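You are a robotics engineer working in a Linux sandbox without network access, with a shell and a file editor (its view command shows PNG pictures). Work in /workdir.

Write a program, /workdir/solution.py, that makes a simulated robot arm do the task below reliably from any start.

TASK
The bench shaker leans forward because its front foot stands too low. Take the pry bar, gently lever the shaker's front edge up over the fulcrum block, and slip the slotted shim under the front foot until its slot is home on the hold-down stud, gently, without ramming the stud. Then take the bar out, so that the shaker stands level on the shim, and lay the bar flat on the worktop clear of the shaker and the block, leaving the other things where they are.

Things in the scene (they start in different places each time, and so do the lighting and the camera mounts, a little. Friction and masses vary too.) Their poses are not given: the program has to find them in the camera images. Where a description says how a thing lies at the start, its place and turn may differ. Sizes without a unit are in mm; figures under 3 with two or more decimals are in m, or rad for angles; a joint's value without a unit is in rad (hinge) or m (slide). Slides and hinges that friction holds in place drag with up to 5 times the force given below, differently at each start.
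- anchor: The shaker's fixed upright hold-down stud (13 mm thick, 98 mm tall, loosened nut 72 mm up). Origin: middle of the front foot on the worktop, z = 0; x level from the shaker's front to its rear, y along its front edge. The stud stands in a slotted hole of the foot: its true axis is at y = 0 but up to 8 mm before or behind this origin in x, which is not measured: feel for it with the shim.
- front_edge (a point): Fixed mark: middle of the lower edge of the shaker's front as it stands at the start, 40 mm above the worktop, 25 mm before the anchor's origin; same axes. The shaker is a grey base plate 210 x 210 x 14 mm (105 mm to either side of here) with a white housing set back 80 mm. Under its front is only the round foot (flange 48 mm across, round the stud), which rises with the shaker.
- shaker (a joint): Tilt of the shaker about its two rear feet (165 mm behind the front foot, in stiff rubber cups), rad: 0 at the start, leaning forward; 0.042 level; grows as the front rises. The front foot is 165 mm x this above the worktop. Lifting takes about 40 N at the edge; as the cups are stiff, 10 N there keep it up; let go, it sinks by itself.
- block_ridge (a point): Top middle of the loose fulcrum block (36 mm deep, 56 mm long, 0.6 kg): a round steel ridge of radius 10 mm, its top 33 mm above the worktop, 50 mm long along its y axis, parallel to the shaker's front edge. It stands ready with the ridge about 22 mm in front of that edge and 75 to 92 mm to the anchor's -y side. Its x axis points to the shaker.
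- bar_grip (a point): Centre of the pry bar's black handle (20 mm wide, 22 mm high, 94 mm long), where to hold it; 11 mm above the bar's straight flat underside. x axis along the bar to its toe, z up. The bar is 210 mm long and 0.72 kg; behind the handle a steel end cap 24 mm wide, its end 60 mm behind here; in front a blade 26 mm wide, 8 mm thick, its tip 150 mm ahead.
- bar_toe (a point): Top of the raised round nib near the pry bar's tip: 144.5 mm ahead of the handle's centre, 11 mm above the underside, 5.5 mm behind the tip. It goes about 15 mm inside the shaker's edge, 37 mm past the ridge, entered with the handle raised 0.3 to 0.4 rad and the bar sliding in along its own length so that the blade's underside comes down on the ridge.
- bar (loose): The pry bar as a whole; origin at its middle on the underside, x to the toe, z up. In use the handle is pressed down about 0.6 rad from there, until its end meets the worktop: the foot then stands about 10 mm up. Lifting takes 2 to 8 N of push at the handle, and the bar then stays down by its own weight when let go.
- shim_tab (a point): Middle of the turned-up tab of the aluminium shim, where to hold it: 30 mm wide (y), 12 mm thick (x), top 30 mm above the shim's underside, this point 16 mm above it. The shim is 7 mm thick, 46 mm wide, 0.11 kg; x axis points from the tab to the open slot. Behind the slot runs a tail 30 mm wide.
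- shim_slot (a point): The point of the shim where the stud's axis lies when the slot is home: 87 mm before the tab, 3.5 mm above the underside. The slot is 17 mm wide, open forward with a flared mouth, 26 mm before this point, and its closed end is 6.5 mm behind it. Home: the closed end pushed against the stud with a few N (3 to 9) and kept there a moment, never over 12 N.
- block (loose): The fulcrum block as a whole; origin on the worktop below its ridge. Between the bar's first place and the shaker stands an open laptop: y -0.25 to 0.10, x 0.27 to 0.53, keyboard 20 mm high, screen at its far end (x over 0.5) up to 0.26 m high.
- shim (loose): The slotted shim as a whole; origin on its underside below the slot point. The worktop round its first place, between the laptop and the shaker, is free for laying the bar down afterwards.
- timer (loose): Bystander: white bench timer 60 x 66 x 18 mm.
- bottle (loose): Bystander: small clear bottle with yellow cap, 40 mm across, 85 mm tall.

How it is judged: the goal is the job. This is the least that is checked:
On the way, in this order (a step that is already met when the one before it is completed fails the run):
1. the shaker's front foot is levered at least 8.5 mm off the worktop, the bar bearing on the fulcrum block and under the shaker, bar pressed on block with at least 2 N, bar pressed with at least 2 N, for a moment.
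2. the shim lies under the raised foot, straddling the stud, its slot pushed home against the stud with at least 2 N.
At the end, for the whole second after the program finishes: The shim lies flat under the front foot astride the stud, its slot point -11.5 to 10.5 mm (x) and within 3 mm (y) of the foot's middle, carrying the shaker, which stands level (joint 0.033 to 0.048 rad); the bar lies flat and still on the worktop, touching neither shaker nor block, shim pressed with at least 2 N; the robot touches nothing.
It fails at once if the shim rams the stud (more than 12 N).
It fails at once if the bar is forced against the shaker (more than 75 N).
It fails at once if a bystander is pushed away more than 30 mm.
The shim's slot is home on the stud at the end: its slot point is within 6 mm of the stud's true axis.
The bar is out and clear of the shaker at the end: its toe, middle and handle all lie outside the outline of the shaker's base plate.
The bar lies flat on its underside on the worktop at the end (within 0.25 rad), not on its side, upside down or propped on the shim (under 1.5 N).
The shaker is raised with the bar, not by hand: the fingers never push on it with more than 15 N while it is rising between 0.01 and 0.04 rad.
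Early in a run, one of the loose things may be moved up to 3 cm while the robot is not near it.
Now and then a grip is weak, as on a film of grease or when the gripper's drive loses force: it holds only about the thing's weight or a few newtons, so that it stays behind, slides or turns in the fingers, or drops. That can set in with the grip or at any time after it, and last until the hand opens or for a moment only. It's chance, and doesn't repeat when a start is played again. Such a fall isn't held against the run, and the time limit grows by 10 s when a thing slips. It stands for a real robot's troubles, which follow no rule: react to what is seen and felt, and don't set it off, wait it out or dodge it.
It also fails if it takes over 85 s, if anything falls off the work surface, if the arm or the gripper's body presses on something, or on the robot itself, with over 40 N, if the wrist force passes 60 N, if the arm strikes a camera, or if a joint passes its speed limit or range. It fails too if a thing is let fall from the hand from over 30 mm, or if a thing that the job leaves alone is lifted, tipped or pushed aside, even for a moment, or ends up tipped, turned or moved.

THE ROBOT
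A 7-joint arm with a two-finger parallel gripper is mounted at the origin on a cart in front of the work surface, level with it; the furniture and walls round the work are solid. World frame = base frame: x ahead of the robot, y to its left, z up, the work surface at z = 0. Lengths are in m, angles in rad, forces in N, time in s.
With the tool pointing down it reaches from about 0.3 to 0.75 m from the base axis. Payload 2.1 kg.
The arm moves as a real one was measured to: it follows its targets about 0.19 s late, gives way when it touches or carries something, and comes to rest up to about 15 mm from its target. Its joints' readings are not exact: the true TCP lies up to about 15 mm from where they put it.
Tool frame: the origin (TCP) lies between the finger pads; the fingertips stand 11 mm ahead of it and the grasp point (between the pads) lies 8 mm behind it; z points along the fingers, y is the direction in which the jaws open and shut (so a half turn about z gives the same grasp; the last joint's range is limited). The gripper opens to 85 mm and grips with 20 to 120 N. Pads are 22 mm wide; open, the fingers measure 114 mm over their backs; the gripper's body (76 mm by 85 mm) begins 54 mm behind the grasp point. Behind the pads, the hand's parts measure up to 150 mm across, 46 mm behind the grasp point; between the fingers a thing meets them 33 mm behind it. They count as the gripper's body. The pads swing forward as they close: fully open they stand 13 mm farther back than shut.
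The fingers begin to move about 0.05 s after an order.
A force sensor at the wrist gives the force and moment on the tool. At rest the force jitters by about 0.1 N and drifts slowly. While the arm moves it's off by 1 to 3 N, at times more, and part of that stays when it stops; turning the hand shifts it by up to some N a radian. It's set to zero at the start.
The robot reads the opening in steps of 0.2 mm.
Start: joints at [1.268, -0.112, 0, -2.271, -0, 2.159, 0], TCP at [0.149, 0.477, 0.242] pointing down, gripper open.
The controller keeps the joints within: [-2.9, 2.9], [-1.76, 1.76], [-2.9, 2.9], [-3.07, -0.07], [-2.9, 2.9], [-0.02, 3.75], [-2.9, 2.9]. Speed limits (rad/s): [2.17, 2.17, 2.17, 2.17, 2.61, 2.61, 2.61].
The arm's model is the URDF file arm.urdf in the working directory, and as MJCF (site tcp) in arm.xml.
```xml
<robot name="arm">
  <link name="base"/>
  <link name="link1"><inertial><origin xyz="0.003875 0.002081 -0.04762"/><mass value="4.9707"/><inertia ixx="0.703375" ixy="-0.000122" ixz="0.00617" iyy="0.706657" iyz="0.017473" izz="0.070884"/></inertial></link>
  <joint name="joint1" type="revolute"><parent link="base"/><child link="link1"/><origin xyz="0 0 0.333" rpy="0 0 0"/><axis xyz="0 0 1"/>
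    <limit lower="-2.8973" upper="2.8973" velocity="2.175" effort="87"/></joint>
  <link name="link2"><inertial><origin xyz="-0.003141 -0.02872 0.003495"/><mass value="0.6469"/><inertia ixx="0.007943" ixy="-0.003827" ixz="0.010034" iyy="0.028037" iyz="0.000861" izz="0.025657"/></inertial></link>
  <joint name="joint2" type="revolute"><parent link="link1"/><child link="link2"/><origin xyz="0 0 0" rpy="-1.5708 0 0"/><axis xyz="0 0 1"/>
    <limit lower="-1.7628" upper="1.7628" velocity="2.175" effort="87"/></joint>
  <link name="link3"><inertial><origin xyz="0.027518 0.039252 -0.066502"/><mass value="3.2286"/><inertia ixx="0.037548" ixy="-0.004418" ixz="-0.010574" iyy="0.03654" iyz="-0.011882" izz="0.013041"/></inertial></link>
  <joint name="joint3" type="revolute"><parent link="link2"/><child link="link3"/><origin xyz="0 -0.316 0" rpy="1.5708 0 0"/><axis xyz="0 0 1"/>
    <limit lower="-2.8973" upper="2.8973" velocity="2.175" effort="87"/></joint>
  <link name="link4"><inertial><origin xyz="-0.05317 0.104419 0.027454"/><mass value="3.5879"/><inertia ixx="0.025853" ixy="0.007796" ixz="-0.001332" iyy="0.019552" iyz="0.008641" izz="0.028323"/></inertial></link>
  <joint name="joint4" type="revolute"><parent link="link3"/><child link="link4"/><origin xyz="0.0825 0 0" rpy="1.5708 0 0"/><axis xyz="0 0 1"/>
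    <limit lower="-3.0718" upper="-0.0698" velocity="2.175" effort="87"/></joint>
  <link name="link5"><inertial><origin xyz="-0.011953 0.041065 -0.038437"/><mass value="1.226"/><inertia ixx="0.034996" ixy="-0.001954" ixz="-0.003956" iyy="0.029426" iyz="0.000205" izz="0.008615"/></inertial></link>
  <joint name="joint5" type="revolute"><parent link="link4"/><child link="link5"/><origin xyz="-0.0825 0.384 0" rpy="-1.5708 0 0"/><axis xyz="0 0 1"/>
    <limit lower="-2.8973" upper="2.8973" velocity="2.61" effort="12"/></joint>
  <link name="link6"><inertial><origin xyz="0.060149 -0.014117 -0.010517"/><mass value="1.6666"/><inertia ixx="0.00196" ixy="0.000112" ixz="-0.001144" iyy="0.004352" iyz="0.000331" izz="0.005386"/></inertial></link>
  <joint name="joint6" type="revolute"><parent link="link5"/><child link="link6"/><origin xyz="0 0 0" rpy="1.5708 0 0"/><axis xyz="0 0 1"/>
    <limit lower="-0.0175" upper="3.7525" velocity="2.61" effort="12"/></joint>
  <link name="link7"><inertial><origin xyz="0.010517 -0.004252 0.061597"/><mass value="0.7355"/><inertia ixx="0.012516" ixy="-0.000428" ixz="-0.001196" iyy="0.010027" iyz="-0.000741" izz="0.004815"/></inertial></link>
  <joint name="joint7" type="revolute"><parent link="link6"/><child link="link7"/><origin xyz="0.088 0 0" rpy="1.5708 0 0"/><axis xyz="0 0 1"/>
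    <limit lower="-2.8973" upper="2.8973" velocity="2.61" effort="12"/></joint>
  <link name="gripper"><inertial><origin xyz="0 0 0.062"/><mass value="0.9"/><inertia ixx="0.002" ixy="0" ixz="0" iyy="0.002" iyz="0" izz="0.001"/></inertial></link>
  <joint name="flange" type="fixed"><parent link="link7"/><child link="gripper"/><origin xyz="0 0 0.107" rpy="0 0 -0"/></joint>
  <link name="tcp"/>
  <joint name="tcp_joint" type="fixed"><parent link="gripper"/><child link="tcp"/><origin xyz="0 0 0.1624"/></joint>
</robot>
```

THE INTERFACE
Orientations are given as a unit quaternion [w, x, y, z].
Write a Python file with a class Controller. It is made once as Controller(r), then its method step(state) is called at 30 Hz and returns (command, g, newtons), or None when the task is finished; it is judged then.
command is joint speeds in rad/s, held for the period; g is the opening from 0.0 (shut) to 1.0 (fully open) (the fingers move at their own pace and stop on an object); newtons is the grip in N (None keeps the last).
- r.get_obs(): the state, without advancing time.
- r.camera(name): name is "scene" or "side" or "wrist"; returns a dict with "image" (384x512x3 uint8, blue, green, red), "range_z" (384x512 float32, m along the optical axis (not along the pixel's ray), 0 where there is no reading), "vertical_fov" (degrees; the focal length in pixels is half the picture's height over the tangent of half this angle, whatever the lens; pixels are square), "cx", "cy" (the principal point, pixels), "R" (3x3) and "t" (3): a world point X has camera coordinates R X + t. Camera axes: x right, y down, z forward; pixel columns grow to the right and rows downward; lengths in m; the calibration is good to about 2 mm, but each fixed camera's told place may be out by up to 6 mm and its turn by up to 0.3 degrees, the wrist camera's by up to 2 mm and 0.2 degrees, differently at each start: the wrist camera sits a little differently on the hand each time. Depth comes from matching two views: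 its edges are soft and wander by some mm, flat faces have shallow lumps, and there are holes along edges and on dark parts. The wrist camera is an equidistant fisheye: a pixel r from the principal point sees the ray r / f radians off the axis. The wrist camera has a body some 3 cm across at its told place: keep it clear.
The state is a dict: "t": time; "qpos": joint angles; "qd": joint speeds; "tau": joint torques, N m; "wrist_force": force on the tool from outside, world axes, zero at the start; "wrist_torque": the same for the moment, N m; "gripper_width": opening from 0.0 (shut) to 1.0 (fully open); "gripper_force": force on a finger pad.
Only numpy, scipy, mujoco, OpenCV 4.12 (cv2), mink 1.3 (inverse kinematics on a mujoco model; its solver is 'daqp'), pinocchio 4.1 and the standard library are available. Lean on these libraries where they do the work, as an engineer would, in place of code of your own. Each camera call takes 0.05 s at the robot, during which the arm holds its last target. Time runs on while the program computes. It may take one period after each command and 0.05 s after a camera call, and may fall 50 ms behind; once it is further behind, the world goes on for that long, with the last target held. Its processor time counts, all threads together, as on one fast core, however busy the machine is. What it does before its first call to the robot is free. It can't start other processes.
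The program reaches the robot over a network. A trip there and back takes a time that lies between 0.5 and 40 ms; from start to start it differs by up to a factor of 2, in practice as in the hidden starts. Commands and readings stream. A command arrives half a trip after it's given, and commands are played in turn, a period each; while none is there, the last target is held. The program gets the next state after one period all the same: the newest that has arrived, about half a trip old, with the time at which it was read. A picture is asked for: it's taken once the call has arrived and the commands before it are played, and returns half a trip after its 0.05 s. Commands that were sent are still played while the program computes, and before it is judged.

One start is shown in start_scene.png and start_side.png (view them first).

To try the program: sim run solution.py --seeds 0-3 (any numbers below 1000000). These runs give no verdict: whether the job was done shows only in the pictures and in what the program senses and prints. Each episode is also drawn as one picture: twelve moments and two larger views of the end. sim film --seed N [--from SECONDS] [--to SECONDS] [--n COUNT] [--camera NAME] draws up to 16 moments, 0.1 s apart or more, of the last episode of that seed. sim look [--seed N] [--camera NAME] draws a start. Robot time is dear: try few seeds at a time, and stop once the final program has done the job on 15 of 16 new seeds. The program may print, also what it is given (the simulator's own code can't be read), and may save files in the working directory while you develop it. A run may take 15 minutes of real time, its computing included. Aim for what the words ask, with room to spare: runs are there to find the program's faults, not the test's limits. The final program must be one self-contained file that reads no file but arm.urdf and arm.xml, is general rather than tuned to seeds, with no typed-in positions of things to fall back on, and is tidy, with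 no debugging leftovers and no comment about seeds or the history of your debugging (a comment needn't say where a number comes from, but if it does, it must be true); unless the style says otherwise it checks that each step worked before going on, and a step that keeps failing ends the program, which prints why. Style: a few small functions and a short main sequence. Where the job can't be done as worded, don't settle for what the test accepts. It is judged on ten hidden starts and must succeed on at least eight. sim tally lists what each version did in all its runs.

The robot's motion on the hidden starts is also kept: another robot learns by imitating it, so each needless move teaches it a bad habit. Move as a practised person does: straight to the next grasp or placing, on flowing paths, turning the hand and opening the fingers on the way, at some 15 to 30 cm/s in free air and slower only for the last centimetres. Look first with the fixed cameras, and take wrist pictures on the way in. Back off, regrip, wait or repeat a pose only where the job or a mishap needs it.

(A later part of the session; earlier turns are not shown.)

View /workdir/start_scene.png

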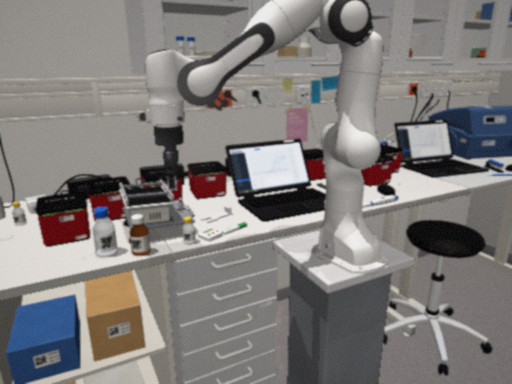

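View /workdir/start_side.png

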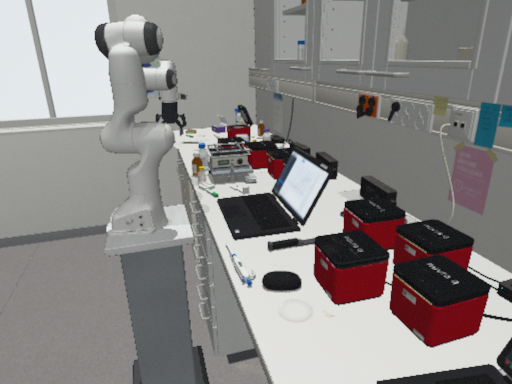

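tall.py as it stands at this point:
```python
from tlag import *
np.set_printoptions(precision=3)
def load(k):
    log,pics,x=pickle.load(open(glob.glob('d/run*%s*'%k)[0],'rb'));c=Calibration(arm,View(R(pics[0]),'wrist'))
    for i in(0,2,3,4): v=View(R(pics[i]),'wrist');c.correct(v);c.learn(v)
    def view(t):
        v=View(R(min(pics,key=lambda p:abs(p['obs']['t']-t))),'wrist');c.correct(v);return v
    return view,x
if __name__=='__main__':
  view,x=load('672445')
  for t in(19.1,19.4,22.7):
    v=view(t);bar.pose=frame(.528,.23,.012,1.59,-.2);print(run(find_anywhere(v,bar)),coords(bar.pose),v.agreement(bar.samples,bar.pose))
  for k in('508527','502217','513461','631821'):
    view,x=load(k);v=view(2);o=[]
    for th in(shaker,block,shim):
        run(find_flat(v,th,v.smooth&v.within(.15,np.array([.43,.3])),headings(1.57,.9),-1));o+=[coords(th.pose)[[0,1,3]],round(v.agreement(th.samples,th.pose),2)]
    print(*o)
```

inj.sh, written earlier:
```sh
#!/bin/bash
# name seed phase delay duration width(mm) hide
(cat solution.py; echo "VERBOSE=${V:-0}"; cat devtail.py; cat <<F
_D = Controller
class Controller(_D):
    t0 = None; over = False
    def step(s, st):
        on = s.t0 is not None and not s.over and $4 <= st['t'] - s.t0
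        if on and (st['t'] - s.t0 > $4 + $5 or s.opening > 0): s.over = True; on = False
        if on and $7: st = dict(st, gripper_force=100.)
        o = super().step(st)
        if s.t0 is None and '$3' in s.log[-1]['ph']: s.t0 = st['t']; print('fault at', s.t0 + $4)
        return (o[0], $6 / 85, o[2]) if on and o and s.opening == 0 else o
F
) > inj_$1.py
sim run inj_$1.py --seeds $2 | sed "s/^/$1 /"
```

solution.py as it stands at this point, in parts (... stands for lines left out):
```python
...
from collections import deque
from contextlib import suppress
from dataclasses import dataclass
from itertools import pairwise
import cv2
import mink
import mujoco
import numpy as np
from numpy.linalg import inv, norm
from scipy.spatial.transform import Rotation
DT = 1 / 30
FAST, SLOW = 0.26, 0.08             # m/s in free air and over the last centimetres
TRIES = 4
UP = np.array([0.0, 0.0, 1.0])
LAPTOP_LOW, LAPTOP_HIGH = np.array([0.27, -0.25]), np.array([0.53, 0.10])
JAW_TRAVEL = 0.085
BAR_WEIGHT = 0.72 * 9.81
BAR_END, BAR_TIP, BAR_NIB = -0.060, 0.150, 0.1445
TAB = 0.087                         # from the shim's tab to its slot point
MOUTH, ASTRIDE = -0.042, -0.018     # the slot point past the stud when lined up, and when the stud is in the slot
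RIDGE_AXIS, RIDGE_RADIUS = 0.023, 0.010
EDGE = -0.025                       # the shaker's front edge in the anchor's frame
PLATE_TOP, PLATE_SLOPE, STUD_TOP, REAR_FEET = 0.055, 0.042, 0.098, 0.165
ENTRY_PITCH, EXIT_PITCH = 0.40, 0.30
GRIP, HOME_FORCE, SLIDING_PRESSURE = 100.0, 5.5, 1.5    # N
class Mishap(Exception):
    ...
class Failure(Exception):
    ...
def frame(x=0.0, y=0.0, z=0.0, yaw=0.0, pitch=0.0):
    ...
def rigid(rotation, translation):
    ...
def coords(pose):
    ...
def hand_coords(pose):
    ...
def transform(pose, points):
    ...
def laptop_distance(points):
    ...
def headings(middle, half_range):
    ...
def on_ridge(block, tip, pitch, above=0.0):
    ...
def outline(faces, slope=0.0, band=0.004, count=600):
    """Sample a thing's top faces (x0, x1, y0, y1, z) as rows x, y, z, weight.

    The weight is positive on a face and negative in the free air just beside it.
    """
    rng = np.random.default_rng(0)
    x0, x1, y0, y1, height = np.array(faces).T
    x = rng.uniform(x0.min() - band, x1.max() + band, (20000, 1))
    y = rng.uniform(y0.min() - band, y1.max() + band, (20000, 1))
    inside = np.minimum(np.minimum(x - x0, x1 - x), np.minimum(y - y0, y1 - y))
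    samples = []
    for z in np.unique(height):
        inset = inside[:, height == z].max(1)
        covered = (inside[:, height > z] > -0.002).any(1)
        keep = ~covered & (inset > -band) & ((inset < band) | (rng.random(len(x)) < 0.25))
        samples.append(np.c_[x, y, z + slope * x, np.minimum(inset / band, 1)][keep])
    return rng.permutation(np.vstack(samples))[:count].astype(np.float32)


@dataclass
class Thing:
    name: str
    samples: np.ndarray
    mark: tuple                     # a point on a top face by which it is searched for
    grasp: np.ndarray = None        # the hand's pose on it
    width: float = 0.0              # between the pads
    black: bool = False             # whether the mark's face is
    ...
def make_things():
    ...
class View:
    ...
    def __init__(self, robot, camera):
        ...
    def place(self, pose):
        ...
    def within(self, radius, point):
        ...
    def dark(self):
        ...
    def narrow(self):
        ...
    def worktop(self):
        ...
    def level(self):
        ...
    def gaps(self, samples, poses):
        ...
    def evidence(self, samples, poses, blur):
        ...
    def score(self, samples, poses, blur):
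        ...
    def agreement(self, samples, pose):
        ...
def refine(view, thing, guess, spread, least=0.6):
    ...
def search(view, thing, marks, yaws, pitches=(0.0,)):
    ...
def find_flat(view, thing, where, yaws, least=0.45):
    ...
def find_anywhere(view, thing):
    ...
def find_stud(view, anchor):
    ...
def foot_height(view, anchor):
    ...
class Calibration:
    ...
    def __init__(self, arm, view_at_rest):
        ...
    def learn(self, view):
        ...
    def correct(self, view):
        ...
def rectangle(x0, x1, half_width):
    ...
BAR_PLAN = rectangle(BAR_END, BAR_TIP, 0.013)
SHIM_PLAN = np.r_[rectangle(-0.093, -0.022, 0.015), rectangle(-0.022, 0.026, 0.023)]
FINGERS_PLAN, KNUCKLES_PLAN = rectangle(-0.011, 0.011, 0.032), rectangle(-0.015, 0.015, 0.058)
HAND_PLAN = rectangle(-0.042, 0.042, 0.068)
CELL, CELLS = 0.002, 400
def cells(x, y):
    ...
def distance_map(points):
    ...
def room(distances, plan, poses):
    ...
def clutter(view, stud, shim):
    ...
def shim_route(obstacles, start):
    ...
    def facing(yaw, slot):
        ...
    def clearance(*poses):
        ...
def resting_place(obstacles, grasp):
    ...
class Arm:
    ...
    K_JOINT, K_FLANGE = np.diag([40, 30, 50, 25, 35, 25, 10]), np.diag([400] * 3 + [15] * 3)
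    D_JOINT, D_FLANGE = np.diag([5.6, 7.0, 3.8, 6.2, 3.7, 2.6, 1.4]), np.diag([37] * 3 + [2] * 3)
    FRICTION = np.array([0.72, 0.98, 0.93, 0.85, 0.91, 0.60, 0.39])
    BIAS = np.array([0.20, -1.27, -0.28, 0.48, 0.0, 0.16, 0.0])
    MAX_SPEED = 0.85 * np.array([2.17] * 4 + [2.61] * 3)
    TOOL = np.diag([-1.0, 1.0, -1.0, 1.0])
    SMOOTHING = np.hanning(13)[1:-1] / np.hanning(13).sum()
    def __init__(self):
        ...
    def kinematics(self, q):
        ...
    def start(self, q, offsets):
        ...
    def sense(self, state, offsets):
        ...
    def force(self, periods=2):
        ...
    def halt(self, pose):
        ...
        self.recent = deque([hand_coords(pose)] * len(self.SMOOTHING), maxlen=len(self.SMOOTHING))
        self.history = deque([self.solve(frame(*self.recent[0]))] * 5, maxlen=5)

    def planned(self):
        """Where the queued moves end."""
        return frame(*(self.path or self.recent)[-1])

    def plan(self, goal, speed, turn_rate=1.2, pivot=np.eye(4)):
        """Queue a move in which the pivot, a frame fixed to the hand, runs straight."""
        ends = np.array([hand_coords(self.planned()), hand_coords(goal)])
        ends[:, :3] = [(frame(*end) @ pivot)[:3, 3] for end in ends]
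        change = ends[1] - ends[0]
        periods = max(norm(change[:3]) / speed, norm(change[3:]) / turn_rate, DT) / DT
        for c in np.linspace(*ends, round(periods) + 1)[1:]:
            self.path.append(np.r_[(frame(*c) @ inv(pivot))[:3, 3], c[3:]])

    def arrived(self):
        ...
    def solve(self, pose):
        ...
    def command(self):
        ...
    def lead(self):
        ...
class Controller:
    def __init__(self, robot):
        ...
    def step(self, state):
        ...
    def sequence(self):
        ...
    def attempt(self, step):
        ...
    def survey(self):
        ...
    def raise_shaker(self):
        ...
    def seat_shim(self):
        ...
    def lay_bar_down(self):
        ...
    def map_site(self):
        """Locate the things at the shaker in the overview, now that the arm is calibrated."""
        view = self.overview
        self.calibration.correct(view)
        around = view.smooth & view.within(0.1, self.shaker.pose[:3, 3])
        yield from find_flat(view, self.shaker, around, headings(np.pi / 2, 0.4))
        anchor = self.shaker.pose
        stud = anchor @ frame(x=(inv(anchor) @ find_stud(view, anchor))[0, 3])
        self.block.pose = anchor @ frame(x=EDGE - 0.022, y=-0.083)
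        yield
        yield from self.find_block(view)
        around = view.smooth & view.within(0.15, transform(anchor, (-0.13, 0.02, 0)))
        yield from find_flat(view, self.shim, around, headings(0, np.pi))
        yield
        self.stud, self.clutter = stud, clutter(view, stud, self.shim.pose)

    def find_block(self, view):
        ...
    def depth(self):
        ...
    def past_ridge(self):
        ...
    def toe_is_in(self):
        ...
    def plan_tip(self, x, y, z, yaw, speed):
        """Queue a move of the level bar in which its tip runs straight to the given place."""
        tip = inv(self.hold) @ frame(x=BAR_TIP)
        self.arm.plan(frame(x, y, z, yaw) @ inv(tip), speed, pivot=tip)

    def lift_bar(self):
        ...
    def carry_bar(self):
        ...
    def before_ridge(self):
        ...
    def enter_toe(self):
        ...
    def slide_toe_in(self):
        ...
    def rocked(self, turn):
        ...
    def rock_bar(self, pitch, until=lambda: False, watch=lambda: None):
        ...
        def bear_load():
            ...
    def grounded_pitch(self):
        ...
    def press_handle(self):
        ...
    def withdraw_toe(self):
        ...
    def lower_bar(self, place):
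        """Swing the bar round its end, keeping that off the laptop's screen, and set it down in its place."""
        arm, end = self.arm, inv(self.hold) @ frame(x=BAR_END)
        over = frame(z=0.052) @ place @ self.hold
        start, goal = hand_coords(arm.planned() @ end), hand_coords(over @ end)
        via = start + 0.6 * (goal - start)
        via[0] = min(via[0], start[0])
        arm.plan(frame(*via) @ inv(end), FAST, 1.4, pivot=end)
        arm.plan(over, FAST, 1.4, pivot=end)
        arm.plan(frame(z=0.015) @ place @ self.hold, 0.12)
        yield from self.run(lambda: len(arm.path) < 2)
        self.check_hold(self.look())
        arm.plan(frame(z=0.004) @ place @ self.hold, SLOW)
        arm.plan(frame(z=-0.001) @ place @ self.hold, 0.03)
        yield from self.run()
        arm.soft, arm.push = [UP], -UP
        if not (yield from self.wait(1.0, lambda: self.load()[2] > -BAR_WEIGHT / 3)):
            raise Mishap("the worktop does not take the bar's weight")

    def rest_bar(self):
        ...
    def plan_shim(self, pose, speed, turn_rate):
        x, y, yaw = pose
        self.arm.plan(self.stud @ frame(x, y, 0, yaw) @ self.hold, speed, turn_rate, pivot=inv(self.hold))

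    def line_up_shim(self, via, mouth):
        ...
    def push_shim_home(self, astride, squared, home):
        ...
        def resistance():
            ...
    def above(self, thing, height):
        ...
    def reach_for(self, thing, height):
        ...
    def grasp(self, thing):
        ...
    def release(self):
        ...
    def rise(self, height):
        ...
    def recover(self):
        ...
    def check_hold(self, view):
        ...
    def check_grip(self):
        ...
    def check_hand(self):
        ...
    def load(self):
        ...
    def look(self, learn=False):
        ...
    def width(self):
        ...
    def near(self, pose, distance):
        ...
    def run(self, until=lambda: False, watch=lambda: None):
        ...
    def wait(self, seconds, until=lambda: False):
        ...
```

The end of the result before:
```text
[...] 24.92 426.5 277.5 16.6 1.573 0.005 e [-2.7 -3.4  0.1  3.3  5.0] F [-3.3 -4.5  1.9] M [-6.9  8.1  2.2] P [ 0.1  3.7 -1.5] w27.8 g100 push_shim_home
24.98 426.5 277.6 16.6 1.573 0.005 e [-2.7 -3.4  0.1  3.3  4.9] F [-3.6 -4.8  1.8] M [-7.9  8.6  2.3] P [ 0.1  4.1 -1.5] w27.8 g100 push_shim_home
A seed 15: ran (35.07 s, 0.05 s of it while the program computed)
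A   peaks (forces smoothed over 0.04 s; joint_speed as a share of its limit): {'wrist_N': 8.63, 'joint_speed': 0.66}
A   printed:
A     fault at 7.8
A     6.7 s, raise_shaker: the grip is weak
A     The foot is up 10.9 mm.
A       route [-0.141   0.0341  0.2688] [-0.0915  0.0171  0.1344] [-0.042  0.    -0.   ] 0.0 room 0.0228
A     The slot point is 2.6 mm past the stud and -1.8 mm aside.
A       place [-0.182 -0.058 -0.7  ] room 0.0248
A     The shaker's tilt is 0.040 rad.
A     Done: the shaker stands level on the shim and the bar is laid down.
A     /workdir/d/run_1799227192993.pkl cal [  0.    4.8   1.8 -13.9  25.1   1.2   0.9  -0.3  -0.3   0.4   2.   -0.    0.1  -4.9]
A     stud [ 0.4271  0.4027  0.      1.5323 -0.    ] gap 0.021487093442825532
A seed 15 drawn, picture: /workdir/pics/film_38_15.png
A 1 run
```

```bash
cd /workdir && cat > t4.py <<'E'
from tall import *
np.set_printoptions(precision=1)
for f in sorted(glob.glob('d/run_*'))[2:]:
    log,pics,x=pickle.load(open(f,'rb'))
    L=[l for l in log if l['ph'].endswith('push_shim_home')]
    if not L: continue
    view,x=load(f[-10:-4]);S=x['stud'];l=L[-1]
    l0=[l for l in log if l['ph'].endswith('push_shim_home/wait')][-1]
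    print(f[-10:-4],'F',S[:3,:3].T@(l['wrist_force']-l0['wrist_force']),'slot',coords(inv(S)@l['hand']@inv(l['hold']))[[0,1,3]]*1000,'ref',coords(inv(S)@l['ref']@inv(l['hold']))[[0,1,3]]*1000,'hold',coords(l['hold'])[[0,1,3]]*1000,end=' | ')
    for p in pics[2:]:
        if p['name']!='wrist':continue
        v=view(p['obs']['t'])
        try: print('%.0f'%p['obs']['t'],(inv(S)@find_stud(v,S))[:2,3]*1000,end='')
        except Mishap: pass
    print()
E
python t4.py
```

```text
486970 F [-4.5  1.0  1.0] slot [ 1.8 -0.0  0.0] ref [ 7.9 -0.0 -0.0] hold [-88.2  -2.5  17.5] | 2 [0.0 0.8]15 [-1.4  0.5]24 [0.2 1.5]25 [-1.7  0.4]
497731 F [-6.4  1.7  2.9] slot [ 3.4 -0.1 -0.7] ref [7.3 0.0 0.0] hold [-87.9  -1.3  12.2] | 2 [0.0 1.2]15 [-2.8  0.0]26 [-0.4  1.0]27 [-2.0 -0.6]33 [-2.1  3.2]
499445 F [-4.9  1.3  1.1] slot [0.8 0.1 0.6] ref [ 6.7 -0.0  0.0] hold [-88.5  -1.4  18.6] | 2 [0.0 0.8]15 [-1.4 -0.3]15 [-1.4 -0.1]23 [0.0 0.5]24 [-1.0 -0.6]30 [-2.0  1.1]
501825 F [-4.5  0.8  0.6] slot [ 1.4 -0.1 -0.4] ref [ 7.0 -0.0 -0.0] hold [-87.5  -1.6  20.5] | 2 [0.0 1.9]15 [-1.1 -0.2]16 [-1.2  3.1]18 [-0.6  4.2]19 [-0.7  4.0]26 [0.2 0.7]27 [-0.8 -0.1]31 [-3.1  1.7]33 [-2.9  2.7]
219947 F [-4.8  0.8  2.3] slot [ 1.1 -0.2 -0.6] ref [ 7.3 -0.0  0.0] hold [-88.5  -1.4  21.0] | 2 [0.0 1.1]16 [-2.1 -0.5]17 [-1.0  2.3]24 [-0.1  0.0]25 [-1.1 -0.7]
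223200 F [-4.3  0.7  1.4] slot [ 1.1  0.1 -1.5] ref [ 7.3 -0.1 -0.0] hold [-87.0  -1.2  13.9] | 2 [0.0 1.0]15 [-2.4 -0.5]16 [0.5 1.6]17 [-0.9  5.3]23 [-0.2  0.4]24 [-1.7 -1.0]
225008 F [-4.8  1.4  1.5] slot [  0.9   0.1 -98.5] ref [   6.3   -0.7 -100.0] hold [-87.5  -3.6  44.4] | 2 [0.0 0.5]15 [-1.6  0.2]15 [-1.6  2.8]17 [-3.6  6.4]18 [-1.1  3.6]18 [-0.9  2.8]20 [-4.4  1.6]26 [-0.1  0.8]26 [-1.3  0.4]
230937 F [-4.6  1.1  1.0] slot [ 0.3  0.2 -0.8] ref [ 7.0 -0.1  0.0] hold [-88.6  -1.5  10.1] | 2 [-1.7 -1.1]24 [-5.9 -1.5]25 [-2.6 -0.2]32 [-2.6 -2.2]32 [-4.4 -3.0]
501925 F [-5.1  1.3  1.0] slot [1.0 0.5 1.0] ref [7.0 0.1 0.0] hold [-89.1  -1.0  -2.2] | 2 [-0.0  1.3]15 [-2.8  0.4]16 [-1.1  2.7]23 [-0.6  0.6]24 [-1.9 -0.5]
502217 F [-4.6  0.7  1.2] slot [ 1.2  0.7 -0.1] ref [ 7.6  0.7 -0.0] hold [-88.0  -0.6  -6.2] | 2 [-0.0  2.1]15 [-2.1  0.3]24 [-0.2  1.3]24 [-2.0  0.1]
508527 F [-4.5  1.2  1.1] slot [ 1.1 -2.0  1.0] ref [ 6.3 -3.0  0.0] hold [-87.0  -1.3  23.7] | 2 [0.0 0.8]15 [-2.7 -1.1]16 [0.4 1.7]17 [-1.2  5.3]25 [-0.4  0.1]26 [-1.6 -0.9]
513461 F [-4.5  1.6  2.0] slot [ 1.4 -0.7  2.2] ref [ 8.0 -1.4  0.0] hold [-86.8  -1.3  11.5] | 2 [0.0 0.8]15 [-2.1 -0.7]26 [-0.0  1.2]26 [-0.8  0.1]
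631821 F [-4.5  4.5  2.8] slot [1.9 0.8 4.4] ref [ 8.1 -2.9  0.0] hold [-87.4  -2.9  23.0] | 2 [-0.0  3.7]14 [-1.0  3.0]22 [0.5 3.3]23 [-1.0  2.5]
640914 F [-5.9  3.2  0.1] slot [2.1 0.5 9.0] ref [-11.1  -3.1  -0.0] hold [-87.7  -2.6  24.3] | 2 [0.0 3.6]20 [-1.0  2.1]27 [0.4 2.4]28 [-0.9  1.2]
672445 F [-5.2  0.1 -0.4] slot [0.5 0.8 0.8] ref [ 2.4  0.6 -0.0] hold [-87.1  -0.9  -5.4] | 2 [-0.0  2.0]19 [-4.2 -0.1]19 [-3.8 -0.3]19 [-3.9 -0.1]29 [-3.0  0.0]36 [-1.1  1.2]37 [-2.3  0.2]41 [-2.8  3.3]43 [-2.5  3.6]
065973 F [-5.2  3.5  1.3] slot [0.2 0.8 4.5] ref [ 7.2 -1.5  0.0] hold [-84.8  -1.3  13.0] | 2 [0.0 4.6]15 [-2.0  2.7]24 [0.5 3.2]29 [-0.0  3.2]30 [-1.7  2.5]
067187 F [-5.5  1.2  1.0] slot [1.1 1.8 0.2] ref [6.6 1.4 0.0] hold [-87.4  -0.9 -12.5] | 2 [0.0 2.5]14 [-2.9  1.0]22 [-0.2  2.7]22 [-1.9  1.1]26 [-1.5  2.1]31 [-2.0  4.5]33 [-1.1  4.2]
077082 F [-5.5  4.2  1.4] slot [ 1.7 -0.1  3.4] ref [ 5.2 -3.0  0.0] hold [-87.4  -2.5  22.5] | 2 [0.0 2.4]18 [-1.9  0.6]27 [0.1 1.5]27 [-1.2  0.9]
096108 F [-4.8  0.8  0.5] slot [ 0.5  0.6 -0.4] ref [ 6.1  0.6 -0.0] hold [-86.9  -0.8  -5.6] | 2 [0.0 2.1]18 [-2.3  0.1]18 [-3.4  0.6]25 [-2.5  0.6]33 [-0.4  1.7]33 [-2.4  0.6]37 [-2.2  3.2]39 [-1.7  3.3]
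192993 F [-3.8  3.7  0.7] slot [ 1.3 -0.8  5.0] ref [ 7.4 -3.4 -0.0] hold [-87.3  -3.6  27.4] | 2 [-0.0  1.9]19 [-1.8  0.4]27 [0.0 1.5]28 [-1.9  0.2]
```

```bash
cd /workdir && python - <<'E'
s=open('solution.py').read()
def rep(a,b):
    global s
    assert s.count(a)==1,a
    s=s.replace(a,b)
rep('''pivot=np.eye(4)):
        """Queue a move in which the pivot, a frame fixed to the hand, runs straight."""''','''pivot=np.zeros(3)):
        """Queue a move in which the pivot, a point in the hand's frame, runs straight."""''')
rep("[(frame(*end) @ pivot)[:3, 3] for end in ends]","[transform(frame(*end), pivot) for end in ends]")
rep("np.r_[(frame(*c) @ inv(pivot))[:3, 3], c[3:]]","np.r_[transform(frame(*c), -pivot), c[3:]]")
rep("speed, pivot=tip)","speed, pivot=tip[:3, 3])")
rep("@ inv(end), FAST, 1.4, pivot=end)","@ inv(end), FAST, 1.4, pivot=end[:3, 3])")
rep("over, FAST, 1.4, pivot=end)","over, FAST, 1.4, pivot=end[:3, 3])")
rep("pivot=inv(self.hold))","pivot=inv(self.hold)[:3, 3])")
rep("stud = anchor @ frame(x=(inv(anchor) @ find_stud(view, anchor))[0, 3])","stud = find_stud(view, anchor)")
rep("# whether the mark's face is","# whether that face is black")
rep('''    black: bool = False             # whether that face is black
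''','''    black: bool = False             # whether the face with the mark is black
''')
open('solution.py','w').write(s)
E
(./inj.sh A 16 carry_bar 1.8 0.25 24 1 > A.txt &  ./inj.sh B 5 carry_bar 2.6 0.25 24 1 > B.txt &  ./inj.sh C 17 lower_bar 0.5 0.25 24 1 > C.txt & wait); cat A.txt B.txt C.txt; python t4.py | tail -3
```

```text
A seed 16: ran (34.1 s, 0.07 s of it while the program computed)
A   peaks (forces smoothed over 0.04 s; joint_speed as a share of its limit): {'wrist_N': 9.22, 'joint_speed': 0.76}
A   printed:
A     fault at 7.7917
A     8.1 s, raise_shaker: the grip is weak
A     The foot is up 10.5 mm.
A       route [-0.081   0.0493  0.3548] [-0.0615  0.0246  0.1774] [-0.042  0.    -0.   ] 0.0 room 0.0232
A     The slot point is 2.6 mm past the stud and -2.4 mm aside.
A       place [-0.17  -0.058  1.1  ] room 0.0244
A     The shaker's tilt is 0.039 rad.
A     Done: the shaker stands level on the shim and the bar is laid down.
A     /workdir/d/run_1799227299348.pkl cal [  0.    3.5   2.4 -14.9  25.5   0.7  -0.2  -0.3  -0.3   0.7  -0.1  -1.8  -0.4  -7.2]
A     stud [ 0.4271  0.343   0.      1.5573 -0.    ] gap 0.021620615435041866
A seed 16 drawn, picture: /workdir/pics/film_40_16.png
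A 1 run
B seed 5: ran (33.93 s, 0.12 s of it while the program computed)
B   peaks (forces smoothed over 0.04 s; joint_speed as a share of its limit): {'wrist_N': 10.27, 'joint_speed': 0.66}
B   printed:
B     fault at 8.5667
B     8.8 s, raise_shaker: the grip is weak
B     The foot is up 11.9 mm.
B       route [-0.0769  0.0046  0.0784] [-0.0595  0.0023  0.0392] [-0.042  0.    -0.   ] 0.0 room 0.0340
B     The slot point is 0.3 mm past the stud and 0.0 mm aside.
B       place [-0.17  -0.058 -0.7  ] room 0.0256
B     The shaker's tilt is 0.042 rad.
B     Done: the shaker stands level on the shim and the bar is laid down.
B     /workdir/d/run_1799227300247.pkl cal [ 0.   5.6  3.1 -5.1 25.5 -7.2 -2.7 -0.2 -0.1 -0.2 -1.  -0.8 -0.2 -5.2]
B     stud [ 0.433   0.3767  0.      1.5555 -0.    ] gap 0.02035758671309181
B seed 5 drawn, picture: /workdir/pics/film_41_5.png
B 1 run
C seed 17: ran (33.7 s, 0.07 s of it while the program computed)
C   peaks (forces smoothed over 0.04 s; joint_speed as a share of its limit): {'wrist_N': 10.27, 'joint_speed': 0.81}
C   printed:
C     The foot is up 10.5 mm.
C       route [-0.0612  0.0309  0.2105] [-0.0516  0.0154  0.1053] [-0.042  0.    -0.   ] 0.0 room 0.0304
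C     The slot point is 1.2 mm past the stud and 0.0 mm aside.
C       place [-0.17  -0.046 -0.8  ] room 0.0268
C     fault at 26.05
C     26.5 s, lay_bar_down: the bar slipped out of the fingers
C       place [-0.17  -0.046 -0.8  ] room 0.0268
C     The shaker's tilt is 0.039 rad.
C     Done: the shaker stands level on the shim and the bar is laid down.
C     /workdir/d/run_1799227295964.pkl cal [  0.    4.8   1.6 -15.4  25.3   2.6  -1.3  -0.2  -0.2   0.4  -0.9  -2.4  -0.6  -4.3]
C     stud [ 0.4403  0.3743  0.      1.5703 -0.    ] gap 0.02344707642871876
C seed 17 drawn, picture: /workdir/pics/film_39_17.png
C 1 run
295964 F [-5.6  1.1  1.0] slot [ 1.5  0.1 -0.1] ref [ 7.6 -0.0  0.0] hold [-87.6  -2.1  16.6] | 2 [-0.0 -0.0]15 [-2.3 -1.5]23 [ 0.2 -0.5]23 [-2.6 -2.2]
299348 F [-5.4  0.4  1.5] slot [ 1.8 -0.1 -0.5] ref [ 8.0 -0.1  0.0] hold [-88.1  -2.1   1.8] | 2 [-0.0  0.0]18 [-2.1 -1.3]26 [0.1 0.1]27 [-1.2 -1.4]31 [-2.4  0.5]33 [-2.6  0.4]
300247 F [-4.9  0.5  0.1] slot [ 1.9 -0.1 -0.6] ref [ 6.1 -0.0 -0.0] hold [-87.2  -2.2  21.1] | 2 [0.0 0.0]19 [-0.4 -0.9]26 [ 0.8 -0.2]26 [ 0.3 -1.0]
```

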